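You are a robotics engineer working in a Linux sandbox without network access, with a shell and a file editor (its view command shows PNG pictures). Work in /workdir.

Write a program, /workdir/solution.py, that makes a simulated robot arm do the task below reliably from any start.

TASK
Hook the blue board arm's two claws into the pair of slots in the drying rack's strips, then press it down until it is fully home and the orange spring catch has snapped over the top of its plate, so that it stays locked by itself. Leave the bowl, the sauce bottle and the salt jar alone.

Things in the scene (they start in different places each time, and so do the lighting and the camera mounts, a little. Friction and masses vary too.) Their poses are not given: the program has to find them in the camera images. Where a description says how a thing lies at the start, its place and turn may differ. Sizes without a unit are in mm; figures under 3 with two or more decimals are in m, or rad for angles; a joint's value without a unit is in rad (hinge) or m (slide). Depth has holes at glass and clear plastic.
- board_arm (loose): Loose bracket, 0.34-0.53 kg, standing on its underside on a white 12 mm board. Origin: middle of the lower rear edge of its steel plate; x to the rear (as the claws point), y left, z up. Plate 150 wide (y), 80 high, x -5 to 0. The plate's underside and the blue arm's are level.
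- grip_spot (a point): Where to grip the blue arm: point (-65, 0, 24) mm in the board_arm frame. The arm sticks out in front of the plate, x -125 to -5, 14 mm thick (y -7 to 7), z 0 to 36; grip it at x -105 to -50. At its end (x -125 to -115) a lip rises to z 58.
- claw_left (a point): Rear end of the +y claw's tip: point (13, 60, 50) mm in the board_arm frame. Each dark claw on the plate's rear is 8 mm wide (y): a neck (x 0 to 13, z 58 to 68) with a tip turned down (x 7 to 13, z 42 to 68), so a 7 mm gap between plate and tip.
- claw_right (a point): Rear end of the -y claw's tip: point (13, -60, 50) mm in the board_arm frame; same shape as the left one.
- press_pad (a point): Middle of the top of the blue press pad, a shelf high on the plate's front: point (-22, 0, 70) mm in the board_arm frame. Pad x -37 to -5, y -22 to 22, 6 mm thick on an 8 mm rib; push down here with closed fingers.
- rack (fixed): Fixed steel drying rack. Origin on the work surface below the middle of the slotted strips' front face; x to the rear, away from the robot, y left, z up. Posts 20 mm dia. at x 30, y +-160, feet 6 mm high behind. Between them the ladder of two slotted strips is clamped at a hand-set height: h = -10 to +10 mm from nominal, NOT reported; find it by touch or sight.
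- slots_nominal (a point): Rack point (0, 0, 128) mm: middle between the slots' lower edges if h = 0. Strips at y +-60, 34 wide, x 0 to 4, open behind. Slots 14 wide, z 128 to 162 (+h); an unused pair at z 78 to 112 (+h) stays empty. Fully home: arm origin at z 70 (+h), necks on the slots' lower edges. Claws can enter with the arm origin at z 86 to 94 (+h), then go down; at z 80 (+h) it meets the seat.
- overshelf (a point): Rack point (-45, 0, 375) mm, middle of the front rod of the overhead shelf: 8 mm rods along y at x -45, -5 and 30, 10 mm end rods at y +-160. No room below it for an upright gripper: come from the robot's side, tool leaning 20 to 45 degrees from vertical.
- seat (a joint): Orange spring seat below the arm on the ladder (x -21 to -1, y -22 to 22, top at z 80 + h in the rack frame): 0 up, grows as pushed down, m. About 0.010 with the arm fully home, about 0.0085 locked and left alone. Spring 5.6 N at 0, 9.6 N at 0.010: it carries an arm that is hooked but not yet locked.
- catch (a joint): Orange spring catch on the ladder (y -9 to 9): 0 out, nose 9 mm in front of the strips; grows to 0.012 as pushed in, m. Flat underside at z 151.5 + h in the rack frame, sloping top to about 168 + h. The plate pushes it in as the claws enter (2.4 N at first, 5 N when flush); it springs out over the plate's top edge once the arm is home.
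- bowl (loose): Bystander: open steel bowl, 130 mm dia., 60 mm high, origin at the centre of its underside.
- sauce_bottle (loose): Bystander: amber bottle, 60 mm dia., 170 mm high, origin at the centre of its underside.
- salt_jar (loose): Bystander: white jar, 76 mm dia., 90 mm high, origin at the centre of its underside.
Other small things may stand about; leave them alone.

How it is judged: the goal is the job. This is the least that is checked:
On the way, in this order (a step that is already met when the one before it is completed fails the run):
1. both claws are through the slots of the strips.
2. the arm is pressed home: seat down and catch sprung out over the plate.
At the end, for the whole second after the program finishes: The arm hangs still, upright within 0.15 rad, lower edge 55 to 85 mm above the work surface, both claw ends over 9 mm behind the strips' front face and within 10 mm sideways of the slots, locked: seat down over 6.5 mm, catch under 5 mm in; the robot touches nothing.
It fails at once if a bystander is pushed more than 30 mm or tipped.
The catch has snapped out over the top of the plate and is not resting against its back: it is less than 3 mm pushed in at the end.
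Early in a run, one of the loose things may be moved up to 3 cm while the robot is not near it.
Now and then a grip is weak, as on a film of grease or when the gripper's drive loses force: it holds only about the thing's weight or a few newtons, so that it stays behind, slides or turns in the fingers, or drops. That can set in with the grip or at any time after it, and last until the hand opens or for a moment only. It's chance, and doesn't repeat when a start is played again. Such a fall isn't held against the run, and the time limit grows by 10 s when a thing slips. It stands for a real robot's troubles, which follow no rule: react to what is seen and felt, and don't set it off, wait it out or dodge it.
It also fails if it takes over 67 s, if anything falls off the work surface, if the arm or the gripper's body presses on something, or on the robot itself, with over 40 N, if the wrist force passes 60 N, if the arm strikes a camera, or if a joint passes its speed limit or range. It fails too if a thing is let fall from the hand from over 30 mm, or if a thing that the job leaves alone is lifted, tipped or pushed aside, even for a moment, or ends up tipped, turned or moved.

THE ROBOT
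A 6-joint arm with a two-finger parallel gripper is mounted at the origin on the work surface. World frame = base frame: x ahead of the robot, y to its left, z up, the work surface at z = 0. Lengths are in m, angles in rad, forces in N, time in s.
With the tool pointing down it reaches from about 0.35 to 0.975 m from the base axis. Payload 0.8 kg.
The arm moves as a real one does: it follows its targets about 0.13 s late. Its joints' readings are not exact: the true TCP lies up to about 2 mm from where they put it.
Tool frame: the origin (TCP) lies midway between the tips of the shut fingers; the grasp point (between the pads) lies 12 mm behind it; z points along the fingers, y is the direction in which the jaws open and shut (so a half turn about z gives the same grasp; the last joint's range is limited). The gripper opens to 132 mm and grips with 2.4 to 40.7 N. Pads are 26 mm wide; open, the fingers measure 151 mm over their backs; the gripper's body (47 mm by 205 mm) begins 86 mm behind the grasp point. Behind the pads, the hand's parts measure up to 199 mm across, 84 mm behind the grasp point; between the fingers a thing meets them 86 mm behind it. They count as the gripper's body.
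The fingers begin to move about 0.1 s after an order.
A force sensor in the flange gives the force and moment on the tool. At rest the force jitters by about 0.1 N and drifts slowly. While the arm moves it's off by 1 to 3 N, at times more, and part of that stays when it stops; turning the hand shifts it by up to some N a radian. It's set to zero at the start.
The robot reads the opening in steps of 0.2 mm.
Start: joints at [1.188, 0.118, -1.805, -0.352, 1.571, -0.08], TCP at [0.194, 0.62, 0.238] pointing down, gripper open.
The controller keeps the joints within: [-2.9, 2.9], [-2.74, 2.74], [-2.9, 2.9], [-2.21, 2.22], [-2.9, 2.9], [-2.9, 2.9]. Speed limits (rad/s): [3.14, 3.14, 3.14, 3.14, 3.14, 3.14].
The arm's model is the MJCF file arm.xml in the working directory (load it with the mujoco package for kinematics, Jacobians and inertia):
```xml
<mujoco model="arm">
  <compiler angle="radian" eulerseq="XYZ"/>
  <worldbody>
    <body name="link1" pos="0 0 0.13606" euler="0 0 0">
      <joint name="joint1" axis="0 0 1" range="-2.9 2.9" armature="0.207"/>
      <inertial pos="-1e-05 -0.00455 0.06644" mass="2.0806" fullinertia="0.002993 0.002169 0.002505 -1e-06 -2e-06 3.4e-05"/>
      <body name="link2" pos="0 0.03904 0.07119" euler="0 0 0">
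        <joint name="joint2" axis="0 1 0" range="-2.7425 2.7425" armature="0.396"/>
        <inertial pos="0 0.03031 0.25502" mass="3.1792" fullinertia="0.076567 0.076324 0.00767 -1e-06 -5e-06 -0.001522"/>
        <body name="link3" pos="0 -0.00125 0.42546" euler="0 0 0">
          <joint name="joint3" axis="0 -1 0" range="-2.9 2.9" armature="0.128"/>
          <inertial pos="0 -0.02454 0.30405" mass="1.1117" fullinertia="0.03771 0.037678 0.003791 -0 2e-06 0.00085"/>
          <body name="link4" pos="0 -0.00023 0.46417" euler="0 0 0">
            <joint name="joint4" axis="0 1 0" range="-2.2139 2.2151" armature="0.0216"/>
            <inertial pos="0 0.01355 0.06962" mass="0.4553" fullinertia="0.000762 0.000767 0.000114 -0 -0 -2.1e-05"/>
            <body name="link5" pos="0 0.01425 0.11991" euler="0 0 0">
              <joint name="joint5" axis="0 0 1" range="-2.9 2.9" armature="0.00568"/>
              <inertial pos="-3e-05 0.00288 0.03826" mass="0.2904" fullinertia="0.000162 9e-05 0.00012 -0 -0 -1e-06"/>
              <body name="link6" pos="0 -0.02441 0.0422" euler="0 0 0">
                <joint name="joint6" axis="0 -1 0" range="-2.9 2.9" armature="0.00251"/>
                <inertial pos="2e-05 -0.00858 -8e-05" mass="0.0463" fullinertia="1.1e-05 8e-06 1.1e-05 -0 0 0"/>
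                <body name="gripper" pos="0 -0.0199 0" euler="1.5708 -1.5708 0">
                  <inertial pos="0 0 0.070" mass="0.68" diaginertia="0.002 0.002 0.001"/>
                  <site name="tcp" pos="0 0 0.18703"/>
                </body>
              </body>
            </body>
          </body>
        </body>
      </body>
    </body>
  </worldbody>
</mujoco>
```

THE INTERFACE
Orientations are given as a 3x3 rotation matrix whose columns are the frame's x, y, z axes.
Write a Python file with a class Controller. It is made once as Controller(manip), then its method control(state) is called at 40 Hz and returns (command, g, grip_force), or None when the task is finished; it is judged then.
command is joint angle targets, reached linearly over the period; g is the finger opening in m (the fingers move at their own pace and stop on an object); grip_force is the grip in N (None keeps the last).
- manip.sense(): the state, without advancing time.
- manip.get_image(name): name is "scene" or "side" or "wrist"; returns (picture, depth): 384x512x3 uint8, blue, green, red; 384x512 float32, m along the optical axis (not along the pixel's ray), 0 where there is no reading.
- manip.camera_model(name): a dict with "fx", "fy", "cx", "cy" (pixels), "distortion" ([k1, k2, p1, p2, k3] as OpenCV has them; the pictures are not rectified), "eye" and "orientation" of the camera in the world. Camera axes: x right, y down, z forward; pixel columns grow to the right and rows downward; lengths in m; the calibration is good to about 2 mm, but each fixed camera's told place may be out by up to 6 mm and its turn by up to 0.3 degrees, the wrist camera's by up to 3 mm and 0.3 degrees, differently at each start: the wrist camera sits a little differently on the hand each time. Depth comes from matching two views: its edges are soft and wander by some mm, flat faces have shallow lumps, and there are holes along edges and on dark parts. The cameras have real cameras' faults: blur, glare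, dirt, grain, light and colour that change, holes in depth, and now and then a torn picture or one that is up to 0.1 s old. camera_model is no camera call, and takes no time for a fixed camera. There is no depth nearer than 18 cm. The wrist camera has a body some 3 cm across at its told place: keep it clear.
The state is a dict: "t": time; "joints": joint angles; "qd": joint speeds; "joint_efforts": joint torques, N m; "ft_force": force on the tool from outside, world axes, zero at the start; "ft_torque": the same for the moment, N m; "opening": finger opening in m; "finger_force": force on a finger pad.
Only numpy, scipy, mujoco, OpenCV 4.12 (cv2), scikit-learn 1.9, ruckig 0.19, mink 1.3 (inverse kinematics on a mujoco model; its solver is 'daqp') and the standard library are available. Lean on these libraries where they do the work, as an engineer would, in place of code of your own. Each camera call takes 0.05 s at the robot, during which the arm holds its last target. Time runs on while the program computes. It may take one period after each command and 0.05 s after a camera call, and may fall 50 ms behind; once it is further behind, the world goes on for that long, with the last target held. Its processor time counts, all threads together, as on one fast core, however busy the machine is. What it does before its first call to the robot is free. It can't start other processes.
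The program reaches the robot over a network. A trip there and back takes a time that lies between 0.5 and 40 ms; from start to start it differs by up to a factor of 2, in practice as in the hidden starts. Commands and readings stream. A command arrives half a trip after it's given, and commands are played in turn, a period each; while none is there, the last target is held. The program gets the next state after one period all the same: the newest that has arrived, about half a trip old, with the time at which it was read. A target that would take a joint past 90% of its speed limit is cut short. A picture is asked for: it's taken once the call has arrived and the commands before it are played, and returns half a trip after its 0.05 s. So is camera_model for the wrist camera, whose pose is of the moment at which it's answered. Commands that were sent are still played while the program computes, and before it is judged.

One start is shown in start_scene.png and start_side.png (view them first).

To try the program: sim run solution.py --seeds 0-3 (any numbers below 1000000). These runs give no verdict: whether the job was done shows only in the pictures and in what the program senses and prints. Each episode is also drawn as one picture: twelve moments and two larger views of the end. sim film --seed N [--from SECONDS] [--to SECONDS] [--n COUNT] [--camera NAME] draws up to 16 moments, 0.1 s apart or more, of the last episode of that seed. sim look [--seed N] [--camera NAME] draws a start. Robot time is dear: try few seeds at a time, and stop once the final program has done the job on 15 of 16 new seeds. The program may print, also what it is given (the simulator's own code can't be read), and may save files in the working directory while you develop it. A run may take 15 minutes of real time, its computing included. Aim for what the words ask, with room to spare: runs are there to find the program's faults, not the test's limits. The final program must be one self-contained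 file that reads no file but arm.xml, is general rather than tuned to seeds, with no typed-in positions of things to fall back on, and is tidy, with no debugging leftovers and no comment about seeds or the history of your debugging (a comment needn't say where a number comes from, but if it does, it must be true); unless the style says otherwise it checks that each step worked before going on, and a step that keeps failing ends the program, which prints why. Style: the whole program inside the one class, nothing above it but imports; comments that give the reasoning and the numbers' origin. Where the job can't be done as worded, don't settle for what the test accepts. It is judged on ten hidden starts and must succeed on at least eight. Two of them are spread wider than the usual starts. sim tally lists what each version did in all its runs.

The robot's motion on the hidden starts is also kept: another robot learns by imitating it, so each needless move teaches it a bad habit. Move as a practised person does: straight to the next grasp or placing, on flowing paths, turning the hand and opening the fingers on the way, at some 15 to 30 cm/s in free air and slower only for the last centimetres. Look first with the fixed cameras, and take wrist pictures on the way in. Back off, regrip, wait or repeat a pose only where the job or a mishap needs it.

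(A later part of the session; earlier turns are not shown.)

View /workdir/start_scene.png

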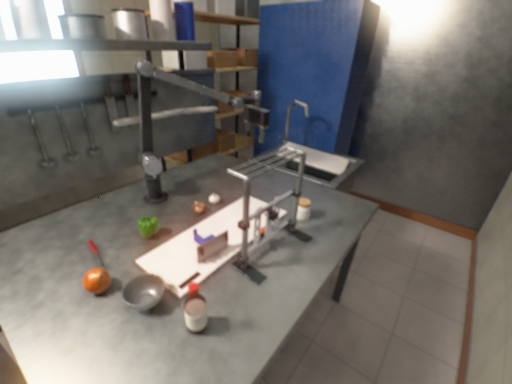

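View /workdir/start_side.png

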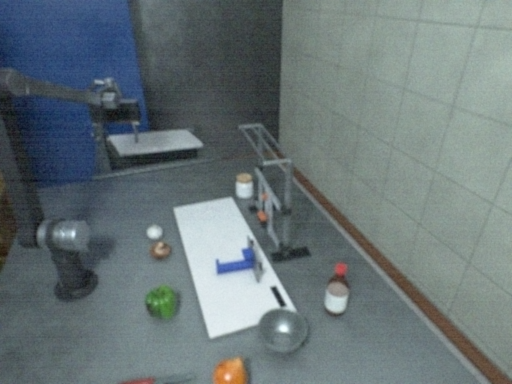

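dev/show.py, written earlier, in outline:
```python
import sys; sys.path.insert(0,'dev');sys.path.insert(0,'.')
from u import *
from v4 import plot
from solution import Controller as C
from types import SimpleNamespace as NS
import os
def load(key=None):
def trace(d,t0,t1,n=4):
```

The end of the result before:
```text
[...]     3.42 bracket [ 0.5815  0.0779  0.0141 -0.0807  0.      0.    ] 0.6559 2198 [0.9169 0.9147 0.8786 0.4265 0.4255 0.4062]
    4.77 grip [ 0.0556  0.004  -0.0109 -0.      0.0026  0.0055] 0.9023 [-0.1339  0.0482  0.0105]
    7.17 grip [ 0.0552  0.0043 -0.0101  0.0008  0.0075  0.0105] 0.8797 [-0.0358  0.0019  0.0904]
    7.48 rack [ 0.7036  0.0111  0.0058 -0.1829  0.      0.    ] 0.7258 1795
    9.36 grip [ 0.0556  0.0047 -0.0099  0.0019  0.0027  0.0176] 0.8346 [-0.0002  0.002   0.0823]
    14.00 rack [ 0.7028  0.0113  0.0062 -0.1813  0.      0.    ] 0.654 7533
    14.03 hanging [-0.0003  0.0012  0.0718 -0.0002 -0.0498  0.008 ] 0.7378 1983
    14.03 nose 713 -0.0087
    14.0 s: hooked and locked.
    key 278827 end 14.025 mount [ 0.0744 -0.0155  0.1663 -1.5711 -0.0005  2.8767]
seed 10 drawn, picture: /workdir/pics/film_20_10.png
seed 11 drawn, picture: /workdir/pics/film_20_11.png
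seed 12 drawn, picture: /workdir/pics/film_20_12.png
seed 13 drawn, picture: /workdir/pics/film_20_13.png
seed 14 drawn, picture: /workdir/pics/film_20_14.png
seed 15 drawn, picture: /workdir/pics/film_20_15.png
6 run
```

```bash
cd /workdir; cat > dev/m.py <<'E'
import sys; sys.path.insert(0,'dev')
from show import *
ims=[]
for k in sys.argv[1:]:
    d=load(k);L=d['log'];rf=L[-1]['rack']
    t=np.array([l['t'] for l in L]);H=np.array([l['hand'] for l in L])
    v=np.r_[0,np.linalg.norm(np.diff(H[:,:3],axis=0),axis=1)/np.diff(t)]
    ims.append(plot([v,np.array([l['opening'] for l in L])*2,np.array([np.linalg.norm(l['ft_force']) for l in L])/100],t,H=220,W=int(t[-1]*120)))
    out=[]
    for l in L:
        if any('insert' in p for p in l['ph']):
            T=np.linalg.inv(l['rack'])@C.pose(l['hand'][:3],*l['hand'][3:])@l['grip']
            c=C.world(T,np.array([[.013,.06,.05],[.013,-.06,.05]]))*1000
            out.append(np.r_[c[:,0],c[:,1].mean(),c[:,2].mean()-140,l['ft_force']@l['rack'][:3,:3]])
    out=np.array(out);out[:,4:]-=out[:3,4:].mean(0)
    print(k)
    for x in (-4,0,3,8,11): print('   ',out[np.argmax(out[:,:2].mean(1)>x)])
    print('    end',out[-1],'maxF',abs(out[:,4:]).max(0))
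W=max(i.shape[1] for i in ims)
cv2.imwrite('pics/a.png',np.vstack([np.pad(i,((0,0),(0,W-i.shape[1]),(0,0)),constant_values=255) for i in ims]))
E
python dev/m.py 269448 275494 276581 282045 252069 278827; python dev/show.py 275494 5.3 14.4 3 >/tmp/tr; cat /tmp/tr;  python dev/m.py 269448 275494 276581 282045 252069 278827 >/dev/null
```

View /workdir/pics/a.png

View /workdir/pics/film_20_13.png

```text
269448
    [-3.3 -3.6 -1.6  0.3 -0.7  0.6  0.5]
    [ 0.5  0.3 -1.4  1.3  0.5 -0.5  0.7]
    [ 3.8  3.6 -1.3  0.8 -0.1  0.2  0.1]
    [ 9.1  8.6 -0.6 -1.6 -3.6 -1.2  1.4]
    [11.6 11.3 -0.6 -1.8 -4.8  0.2  1.3]
    end [12.6 13.   1.  -6.5 -6.3 -0.2  2. ] maxF [6.3 1.2 2.3]
275494
    [-3.2 -3.2  0.5  0.9  0.3 -0.4  0.3]
    [ 0.2  0.4  1.3  1.3  0.4 -0.3  0.8]
    [ 3.2  3.4  1.7  0.4 -1.7 -0.9  0.7]
    [ 8.3  8.3  3.2 -2.6 -4.  -1.2  0.1]
    [10.8 11.2  3.3 -2.6 -4.8  0.  -0.1]
    end [12.1 12.4  2.7 -6.6 -8.1 -0.1  2.5] maxF [8.1 1.6 2.5]
276581
    [-3.7 -3.7 -0.  -0.4 -0.7  0.1 -0.2]
    [ 0.  -0.  -0.1 -0.1 -0.2  0.3 -0.6]
    [ 3.5  3.5 -0.  -0.1 -1.7  0.3  0.7]
    [ 8.   8.1  1.7 -3.  -4.2 -0.8 -0.3]
    [11.  11.4  2.3 -2.9 -5.  -0.1 -0.5]
    end [12.4 12.5  2.1 -6.9 -8.5  0.7  1.7] maxF [9.5 1.2 2.8]
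282045
    [-3.2 -3.2 -0.  -0.1 -0.2 -0.5 -0.1]
    [ 0.2  0.3  0.1 -0.2  0.1  0.2 -0.2]
    [ 3.3  3.3  0.  -0.5 -2.6 -0.1  0.5]
    [ 8.3  8.3  0.  -2.1 -4.1 -0.2  0.2]
    [11.1 11.1  0.1 -2.2 -4.6 -0.4  0.6]
    end [ 11.6  11.6   0.1  -6.8 -10.6  -0.8   2.7] maxF [10.6  1.1  2.7]
252069
    [-3.8 -3.7  0.1 -0.1  1.2  0.3  0.2]
    [ 0.   0.1  0.1  0.7  0.8 -0.3  0.2]
    [ 3.6  3.6 -0.1  1.  -0.3  0.5  0.7]
    [ 8.9  8.7 -2.3 -2.5 -3.7 -0.5  0.6]
    [11.2 10.9 -2.3 -2.5 -3.6 -0.7  0.2]
    end [12.3 12.7 -1.4 -6.9 -7.7 -0.8  1.8] maxF [8.4 1.1 2.9]
278827
    [-3.2 -3.1  1.  -0.2 -0.4  0.1 -0.3]
    [ 0.2  0.4  1.7  0.  -0.4 -0.2  0.2]
    [ 3.5  3.8  2.  -0.1 -0.1  0.4  0.4]
    [ 8.4  8.6  2.8 -2.7 -3.4  0.4  0.9]
    [11.  11.4  2.9 -2.7 -4.8  0.4  0.5]
    end [12.6 12.7  1.4 -6.8 -8.   0.5  2.2] maxF [8.  1.5 2.5]
5.33 set [-206.   -62.3   29.4] is [-206.7  -62.4   29.3] v  7 F [-3.6  0.2 -1.8] M [-11  22   2] o22.5 f0 cpu0 ['fetch:161']
5.49 set [-206.   -62.3   29.5] is [-206.6  -61.7   29.3] v  0 F [-4.1  0.2 -0.8] M [-7 31  5] o13.8 f40 cpu0 ['carry:216']
5.57 set [-206.   -62.3   30.7] is [-206.6  -61.7   29.3] v  0 F [-4.5  0.1 -0.7] M [-6 35  5] o13.8 f40 cpu0 ['carry:216']
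5.64 set [-206.   -62.3   34.6] is [-206.6  -61.7   29.3] v  0 F [-5.  -0.  -0.6] M [-8 36  4] o13.8 f40 cpu1 ['carry:216']
5.72 set [-206.   -62.3   40.4] is [-206.6  -61.7   29.4] v  2 F [-2.9  0.  -2.3] M [-7  7  5] o13.8 f40 cpu2 ['carry:216']
5.79 set [-205.9  -62.3   46.8] is [-208.   -62.4   30. ] v 39 F [-3.  -0.1 -5. ] M [-15  50   4] o13.8 f40 cpu0 ['hook:222']
5.87 set [-205.   -61.7   52.2] is [-209.6  -63.7   32.5] v 61 F [-3.1 -0.4 -7.3] M [-28  94   1] o13.8 f40 cpu0 ['hook:222']
5.94 set [-201.9  -59.6   56.1] is [-206.5  -63.6   41. ] v132 F [-1.9  0.1 -5.2] M [-20  60   1] o13.8 f40 cpu0 ['hook:222']
6.02 set [-195.5  -55.5   59.8] is [-205.9  -63.5   46.7] v 46 F [-2.8 -0.  -5.3] M [-21  58   1] o13.8 f40 cpu0 ['hook:222']
6.09 set [-185.8  -49.2   64.9] is [-207.6  -62.5   47.4] v 27 F [-4.6 -0.5 -6.2] M [-24  91   2] o13.8 f40 cpu0 ['hook:222']
6.17 set [-173.3  -41.1   71.3] is [-203.1  -59.6   50.9] v124 F [-4.3 -0.6 -6.5] M [-28  88  -2] o13.8 f40 cpu0 ['hook:222']
6.24 set [-159.4  -32.    78.4] is [-193.1  -53.6   56.9] v188 F [-3.3 -0.7 -6.2] M [-23  73   2] o13.8 f40 cpu0 ['hook:222']
6.32 set [-145.5  -23.    85.7] is [-181.9  -45.9   62.6] v199 F [-3.4 -0.2 -7.1] M [-18  76   1] o13.8 f40 cpu0 ['hook:222']
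6.39 set [-132.7  -14.6   92.3] is [-169.1  -37.7   69.7] v238 F [-4.5  0.1 -6.9] M [-18  79   0] o13.8 f40 cpu0 ['hook:222']
6.47 set [-122.3   -7.9   97.6] is [-154.5  -28.1   78.9] v270 F [-4.5  0.7 -7.2] M [-12  67   2] o13.8 f40 cpu1 ['hook:222']
6.54 set [-115.4   -3.4  101.2] is [-140.7  -18.7   87. ] v231 F [-3.1  1.1 -5.6] M [-10  62   1] o13.8 f40 cpu0 ['hook:222']
6.62 set [-111.7   -1.1  103. ] is [-130.2   -9.4   92.7] v189 F [-3.6  2.  -5.9] M [-8 64  1] o13.8 f40 cpu1 ['hook:222']
6.69 set [-109.3   -0.3  103.6] is [-122.9   -2.2   96.8] v125 F [-2.6  0.8 -6.2] M [-8 63  1] o13.8 f40 cpu0 ['hook:222']
6.77 set [-106.7   -0.2  103.7] is [-118.6    3.9   99.3] v 96 F [-3.3  1.4 -5.8] M [-8 69  3] o13.8 f40 cpu0 ['hook:222']
6.84 set [-104.1   -0.2  103.7] is [-115.2    6.7  100.4] v 55 F [-3.6  2.5 -6.5] M [ 8 73 28] o13.8 f40 cpu0 ['hook:222']
6.92 set [-101.5   -0.2  103.7] is [-111.1    1.6  101.2] v104 F [-2.2  0.6 -4.8] M [-15  73  -6] o13.8 f40 cpu2 ['hook:222']
6.99 set [-98.8  -0.2 103.7] is [-106.8   -2.   102. ] v 59 F [-2.9  0.7 -5.6] M [-12  72  -5] o13.8 f40 cpu0 ['hook:222']
7.07 set [-96.2  -0.2 103.7] is [-103.    -3.1  102.4] v 58 F [-3.2  0.9 -6.2] M [-10  70   1] o13.8 f40 cpu2 ['hook:222']
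7.14 set [-93.6  -0.2 103.7] is [-100.1   -3.2  102.9] v 42 F [-3.5  0.4 -5.1] M [-13  71  -1] o13.8 f40 cpu2 ['hook:222']
7.22 set [-91.3  -0.2 103.7] is [-97.5  -0.7 102.9] v 36 F [-3.5  1.1 -6.2] M [-1 75  6] o13.8 f40 cpu1 ['hook:222']
7.29 set [-90.5  -0.2 103.7] is [-95.1   0.7 103.1] v 47 F [-3.3  0.3 -5.4] M [-4 74  3] o13.8 f40 cpu0 ['hook:222']
7.37 set [-90.4  -0.2 103.7] is [-92.8   1.6 103.4] v 28 F [-3.2  1.1 -6.7] M [-7 72  4] o13.8 f40 cpu0 ['hook:222']
7.53 set [-90.4  -0.2 103.7] is [-91.    1.6 103.6] v  3 F [-3.3  0.6 -5.7] M [-5 73  0] o13.8 f40 cpu12 ['hook:222']
7.60 set [-90.4  -0.2 103.7] is [-91.    1.3 103.4] v  6 F [-3.6  0.4 -5.7] M [-6 75  4] o13.8 f40 cpu8 ['hook:222']
7.67 set [-90.4  -0.2 103.7] is [-90.9   0.7 103.4] v  7 F [-3.7  1.2 -5.3] M [-6 75  1] o13.8 f40 cpu8 ['hook:222']
7.75 set [-90.6  -5.3 107.7] is [-91.2  -4.8 107.5] v  3 F [-3.3  0.8 -5.5] M [-7 73  2] o13.8 f40 cpu0 ['hook:222']
7.83 set [-89.   -4.7 107.1] is [-91.2  -5.  107.4] v  2 F [-3.1  0.7 -5.9] M [-6 76  2] o13.8 f40 cpu1 ['hook:222']
7.90 set [-86.7  -3.8 106.4] is [-90.8  -5.1 107.3] v 11 F [-4.1  0.7 -5.9] M [-9 76  1] o13.8 f40 cpu0 ['hook:222']
7.97 set [-84.4  -2.9 105.6] is [-89.3  -5.  107. ] v 24 F [-4.2  1.2 -5.1] M [-7 74  2] o13.8 f40 cpu0 ['hook:222']
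8.05 set [-82.1  -2.  104.8] is [-87.3  -4.9 106.1] v 30 F [-4.   0.6 -5.6] M [-5 73  3] o13.8 f40 cpu0 ['hook:222']
8.12 set [-79.7  -1.1 104. ] is [-85.1  -5.  105. ] v 33 F [-3.2  0.7 -5.6] M [-6 75  2] o13.8 f40 cpu0 ['hook:222']
8.20 set [-77.8  -0.4 103.3] is [-82.6  -4.7 104.4] v 36 F [-3.3  0.9 -5.9] M [-7 76  0] o13.8 f40 cpu0 ['hook:222']
8.28 set [-77.2  -0.2 103.1] is [-80.   -3.8 104. ] v 36 F [-2.9 -0.  -5.2] M [-5 72  1] o13.8 f40 cpu0 ['hook:222']
8.35 set [-77.2  -0.2 103.1] is [-78.1  -2.6 103.5] v 26 F [-3.3  0.6 -6.2] M [-5 71  2] o13.8 f40 cpu0 ['hook:222']
8.43 set [-77.2  -0.2 103.1] is [-77.4  -1.5 103.1] v 14 F [-3.9  1.1 -5.7] M [-5 73  2] o13.8 f40 cpu1 ['hook:223']
8.50 set [-76.6  -0.2 103.1] is [-77.3  -1.  102.9] v  4 F [-3.6  0.9 -6. ] M [-5 74  3] o13.8 f40 cpu0 ['hook:223']
8.57 set [-74.4  -0.2 103.1] is [-77.2  -0.8 102.9] v  4 F [-3.8  0.5 -6. ] M [-7 75  1] o13.8 f40 cpu1 ['hook:223']
8.65 set [-71.7  -0.2 103.1] is [-76.7  -0.3 102.9] v 13 F [-3.9  0.8 -5.9] M [-6 78  3] o13.8 f40 cpu0 ['hook:223']
8.72 set [-69.1  -0.2 103.1] is [-75.  -0. 103.] v 28 F [-4.5  0.8 -6. ] M [-6 77  1] o13.8 f40 cpu0 ['hook:223']
8.80 set [-66.5  -0.2 103.1] is [-72.3   0.2 103.6] v 39 F [-3.6  0.7 -5.3] M [-7 75  1] o13.8 f40 cpu1 ['hook:223']
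8.88 set [-63.9  -0.2 103.1] is [-69.4   0.8 104.1] v 38 F [-2.9  0.4 -5.1] M [-6 72  2] o13.8 f40 cpu0 ['hook:223']
8.95 set [-61.2  -0.2 103.1] is [-67.    1.2 104. ] v 31 F [-3.8  0.5 -5.4] M [-6 73  4] o13.8 f40 cpu0 ['hook:223']
9.03 set [-58.6  -0.2 103.1] is [-64.9   1.4 103.4] v 28 F [-5.6 -0.1 -5.1] M [-8 90  0] o13.8 f40 cpu1 ['hook:223']
9.10 set [-56.   -0.2 103.1] is [-63.9   2.2 101.9] v 31 F [-6.3 -0.3 -5.6] M [ -9 108  -3] o13.8 f40 cpu2 ['hook:223']
9.18 set [-54.4  -0.2 103.1] is [-62.5   3.1 100.8] v 26 F [-7.2 -0.1 -4.9] M [-15 118 -11] o13.8 f40 cpu0 ['hook:223']
9.25 set [-54.2  -0.2 103.1] is [-60.1   2.9 100.8] v 32 F [-7.9 -0.4 -5.7] M [-20 127 -13] o13.8 f40 cpu0 ['hook:223']
9.32 set [-54.2  -0.2 103.1] is [-58.1   3.  100.8] v 22 F [-8.2  0.7 -5.4] M [-16 134  -8] o13.8 f40 cpu0 ['hook:223']
9.40 set [-54.2  -0.2 103.1] is [-57.2   3.  100.8] v  6 F [-8.6  1.2 -5.8] M [-12 141  -7] o13.8 f40 cpu0 ['hook:223']
9.47 set [-54.3  -0.2 102.8] is [-56.8   3.  100.9] v  6 F [-8.8  1.1 -6.4] M [ -7 144   1] o13.8 f40 cpu0 ['hook:223']
9.55 set [-54.7  -0.2 101.1] is [-56.7   3.  100.9] v  0 F [-9.5  1.6 -6.1] M [ -6 149   2] o13.8 f40 cpu0 ['hook:223']
9.62 set [-55.2  -0.2  98.6] is [-56.6   3.1 100.8] v  3 F [-9.8  1.4 -5.4] M [ -3 146   0] o13.8 f40 cpu0 ['hook:223']
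9.70 set [-55.8  -0.2  96.1] is [-56.3   3.1 100.2] v 14 F [-10.8   1.3  -4.1] M [ -2 149  -7] o13.8 f40 cpu0 ['hook:223']
9.78 set [-56.2  -0.2  94.4] is [-56.2   2.5  98.4] v 27 F [-10.6   1.5  -4.3] M [ -8 150  -8] o13.8 f40 cpu0 ['hook:223']
9.85 set [-56.2  -0.2  94.1] is [-56.1   2.5  96.7] v 21 F [-11.9   0.7  -3.4] M [ -9 159 -10] o13.8 f40 cpu1 ['hook:223']
10.00 set [-56.2  -0.2  94.1] is [-56.1   2.7  94.6] v  6 F [-13.    0.9  -3.9] M [-10 175 -10] o13.8 f40 cpu0 ['press:292']
10.07 set [-56.2  -0.2  94.1] is [-56.1   2.7  94.4] v  1 F [-13.4   0.7  -3.7] M [-10 181 -10] o13.8 f40 cpu0 ['press:292']
10.15 set [-56.2  -0.2  94.2] is [-47.4   1.4 104.9] v232 F [-1.9  2.   0.8] M [-7 12  1] o22.2 f0 cpu0 ['press:294']
10.22 set [-56.3  -0.2  95.4] is [-47.   -0.3 104.1] v112 F [-2.3  1.1 -1. ] M [-3 14  3] o30.0 f0 cpu0 ['press:294']
10.30 set [-56.5  -0.2  99.4] is [-49.1  -2.3 100.8] v 37 F [-2.8  0.5 -3. ] M [-8 30  3] o31.6 f0 cpu0 ['press:294']
10.38 set [-56.8  -0.1 106.5] is [-46.5  -3.7 104.4] v 24 F [-2.2  1.5 -1. ] M [-10  10   2] o31.9 f0 cpu1 ['press:294']
10.45 set [-57.2  -0.1 115.3] is [-51.3  -4.8 100.8] v 92 F [-3.2  1.8 -2.3] M [-5 28  2] o31.9 f0 cpu0 ['press:294']
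10.53 set [-57.6  -0.1 124.3] is [-53.2  -6.3 104.1] v 89 F [-2.1  1.4 -2.9] M [-7 31  2] o32.1 f0 cpu0 ['press:294']
10.60 set [-58.1  -0.1 133.3] is [-53.   -5.1 112.9] v120 F [-2.8  1.1 -1.8] M [-5 26  3] o32.1 f0 cpu1 ['press:294']
10.68 set [-58.5  -0.1 142.3] is [-53.7  -5.  121.1] v109 F [-3.4  1.8 -1.2] M [-6 29  2] o32.1 f0 cpu0 ['press:296']
10.75 set [-58.9  -0.  151.2] is [-54.2  -4.9 130. ] v122 F [-3.7  0.8 -2.3] M [-6 31  2] o32.1 f0 cpu1 ['press:296']
10.82 set [-59.3  -0.  160.1] is [-54.5  -4.8 139.2] v121 F [-4.4  1.3 -1.8] M [-5 31  3] o30.5 f0 cpu0 ['press:296']
10.90 set [-59.7  -0.  167.6] is [-54.9  -4.8 148.2] v119 F [-4.2  2.  -3.4] M [-6 33  1] o19.3 f0 cpu0 ['press:301']
10.97 set [-59.3  -0.  172.2] is [-55.3  -4.7 157.1] v116 F [-3.   1.5 -3.3] M [-6 35  3] o5.7 f0 cpu0 ['press:301']
11.05 set [-56.4  -0.  173.4] is [-55.7  -4.6 164.8] v 93 F [-4.   0.6 -1.9] M [-6 37  1] o1.1 f0 cpu0 ['press:301']
11.12 set [-50.4  -0.  172.9] is [-55.4  -4.4 170. ] v 57 F [-4.3  1.  -3.3] M [-6 39  2] o0.5 f0 cpu1 ['press:301']
11.20 set [-42.6  -0.  172.1] is [-54.4  -4.2 173.9] v 47 F [-4.   0.8 -2.6] M [-6 34  1] o0.5 f0 cpu0 ['press:301']
11.28 set [-34.7   0.  171.1] is [-52.8  -3.3 171.9] v 69 F [-3.8  0.4 -3.1] M [-7 43  1] o0.5 f0 cpu0 ['press:309']
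11.35 set [-28.6   0.  169.3] is [-47.   -1.7 171.2] v102 F [-4.7  1.  -2.3] M [-8 40  1] o0.5 f0 cpu0 ['press:309']
11.43 set [-25.8   0.  166.5] is [-38.7   0.5 172.1] v109 F [-5.2  0.4 -2.6] M [-5 34  2] o0.5 f0 cpu0 ['press:309']
11.50 set [-25.6   0.  163.8] is [-32.1   1.6 170.7] v 83 F [-4.1  1.4 -2.3] M [-5 35  3] o0.5 f0 cpu1 ['press:309']
11.57 set [-26.2  -0.  161.3] is [-28.5   1.8 167.2] v 63 F [-3.7  1.  -2.9] M [-6 35  2] o0.5 f0 cpu0 ['press:309']
11.65 set [-26.8   0.  158.7] is [-27.2   1.6 164.2] v 35 F [-3.6  0.7 -2. ] M [-8 36  1] o0.5 f0 cpu0 ['press:309']
11.72 set [-27.5   0.  156.2] is [-27.    1.5 161.7] v 33 F [-3.5  1.2 -1.9] M [-8 36  3] o0.5 f0 cpu0 ['press:309']
11.80 set [-28.1  -0.  153.7] is [-26.8   1.2 159.6] v 25 F [-3.6  1.  -1.8] M [-6 36  1] o0.5 f0 cpu0 ['press:309']
11.88 set [-28.7   0.  151.1] is [-26.6   1.  158.1] v 20 F [-4.2  0.7 -1.5] M [-6 32  2] o0.5 f1 cpu0 ['press:309']
11.95 set [-29.4   0.  148.6] is [-26.2   1.  158. ] v  5 F [-7.   1.   1.4] M [-9 51 -2] o0.5 f2 cpu0 ['press:309']
12.03 set [-30.   0. 146.] is [-26.2   1.4 156.5] v 20 F [-6.5  1.2  1.9] M [-10  35  -2] o0.5 f2 cpu0 ['press:309']
12.10 set [-30.6  -0.  143.5] is [-26.1   1.7 155.5] v 14 F [-7.2  0.6  2.6] M [-19  23 -10] o0.5 f2 cpu0 ['press:309']
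12.18 set [-31.3   0.  140.9] is [-26.1   1.7 153.9] v 25 F [-6.6  0.7  3.5] M [-15  -3  -4] o0.5 f3 cpu0 ['press:309']
12.25 set [-31.9   0.  138.4] is [-26.    1.6 151.9] v 21 F [-4.5  1.   4.1] M [ -3 -38   5] o0.5 f3 cpu0 ['press:309']
12.32 set [-32.5  -0.  135.8] is [-26.    1.5 150.9] v 14 F [-4.   1.2  4.7] M [ -5 -52   3] o0.5 f4 cpu0 ['press:309']
12.40 set [-33.2  -0.  133.3] is [-26.    1.5 150.5] v  2 F [-3.6  0.7  4.9] M [ -6 -54   3] o0.5 f3 cpu0 ['press:309']
12.47 set [-33.8   0.  130.7] is [-26.    1.4 149.6] v 25 F [-3.5  1.3  5.4] M [ -5 -73   2] o0.5 f3 cpu0 ['press:309']
12.55 set [-34.5  -0.  128.2] is [-26.    1.4 148. ] v  1 F [-3.6  1.3  6.4] M [ -1 -88   6] o0.5 f4 cpu1 ['press:309']
12.62 set [-35.1  -0.  125.6] is [-25.9   1.4 148. ] v  1 F [-5.7  0.7  9. ] M [ -8 -93  -1] o0.5 f6 cpu0 ['press:309']
12.70 set [-35.1  -0.  125.6] is [-25.9   1.4 147.9] v  0 F [-7.9  0.3 11.4] M [ -6 -97   2] o0.5 f7 cpu1 ['press:311']
12.78 set [-35.1  -0.  125.7] is [-25.9   1.4 147.9] v  0 F [-9.7  0.5 13.5] M [  -8 -103   -1] o0.5 f8 cpu0 ['press:312']
12.85 set [-34.8  -0.  126.9] is [-25.9   1.4 147.9] v  0 F [-10.1   1.   14.1] M [ -11 -104   -3] o0.5 f9 cpu0 ['press:312']
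12.93 set [-34.   -0.  130.8] is [-25.9   1.4 147.9] v  0 F [-10.2   0.9  14.1] M [ -10 -101   -1] o0.5 f9 cpu0 ['press:312']
13.00 set [-32.6   0.  137.8] is [-25.9   1.4 147.9] v  0 F [-9.7  0.8 14. ] M [  -9 -111    0] o0.5 f8 cpu2 ['press:312']
13.07 set [-30.9  -0.  146.2] is [-25.9   1.4 147.9] v  1 F [-6.   1.3 10.9] M [  -7 -121    4] o0.5 f7 cpu0 ['press:312']
13.15 set [-29.4   0.  154.6] is [-26.1   1.4 148. ] v  4 F [0.9 1.6 5.6] M [   1 -138    9] o0.5 f4 cpu0 ['press:313']
13.22 set [-29.6  -0.  162.2] is [-27.4   1.2 147.9] v 19 F [-0.3  1.4  3.2] M [   3 -107    9] o0.5 f3 cpu0 ['press:313']
13.30 set [-33.1   0.  168.6] is [-28.7  -0.1 149.6] v 62 F [-2.   1.5  0.6] M [  5 -36  11] o0.5 f1 cpu0 ['press:313']
13.38 set [-39.2   0.  174.2] is [-30.7  -2.  151.5] v 61 F [-3.3  1.1 -4.7] M [-7 44  3] o0.5 f0 cpu0 ['press:313']
13.45 set [-46.3   0.  179.6] is [-31.4  -3.6 161.8] v142 F [-3.1  2.  -2.6] M [-8 29  2] o0.5 f0 cpu0 ['press:314']
13.53 set [-52.8  -0.  184.6] is [-36.   -5.1 168.2] v108 F [-3.7 -0.2 -1.7] M [-10  35  -1] o0.5 f0 cpu0 ['press:314']
13.60 set [-57.5  -0.  188.1] is [-42.7  -4.4 173.2] v115 F [-4.8  0.8 -2.9] M [-4 38  3] o0.5 f0 cpu0 ['press:314']
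13.68 set [-59.6  -0.  189.7] is [-48.8  -4.3 178.9] v105 F [-3.7  1.3 -2.8] M [-6 37  2] o0.5 f0 cpu1 ['press:314']
13.75 set [-60.  -0. 190.] is [-53.9  -4.3 183.2] v 80 F [-4.3  0.6 -2.6] M [-7 39  0] o0.5 f0 cpu0 ['press:314']
13.82 set [-60.  -0. 190.] is [-57.   -3.5 186.3] v 49 F [-4.7  1.4 -2.6] M [-6 38  1] o0.5 f0 cpu1 ['press:314']
13.90 set [-60.  -0. 190.] is [-58.6  -2.3 187.8] v 27 F [-3.2  1.2 -3. ] M [-5 37  2] o0.5 f0 cpu1 ['press:314']
13.97 set [-60.  -0. 190.] is [-59.4  -1.3 188.5] v 16 F [-3.   0.9 -2.8] M [-5 39  3] o0.5 f0 cpu1 ['press:314']
14.12 set [-60.  -0. 190.] is [-59.9  -0.2 189.3] v  7 F [-3.7  0.8 -2.9] M [-6 38  2] o0.5 f0 cpu10 ['press:317']
14.20 set [-60.  -0. 190.] is [-60.    0.1 189.5] v  3 F [-3.5  0.6 -2.3] M [-8 37  2] o0.5 f0 cpu6 ['press:317']
14.28 set [-60.  -0. 190.] is [-60.    0.3 189.6] v  2 F [-3.5  1.  -2.4] M [-7 36  1] o0.5 f0 cpu6 ['press:317']
```

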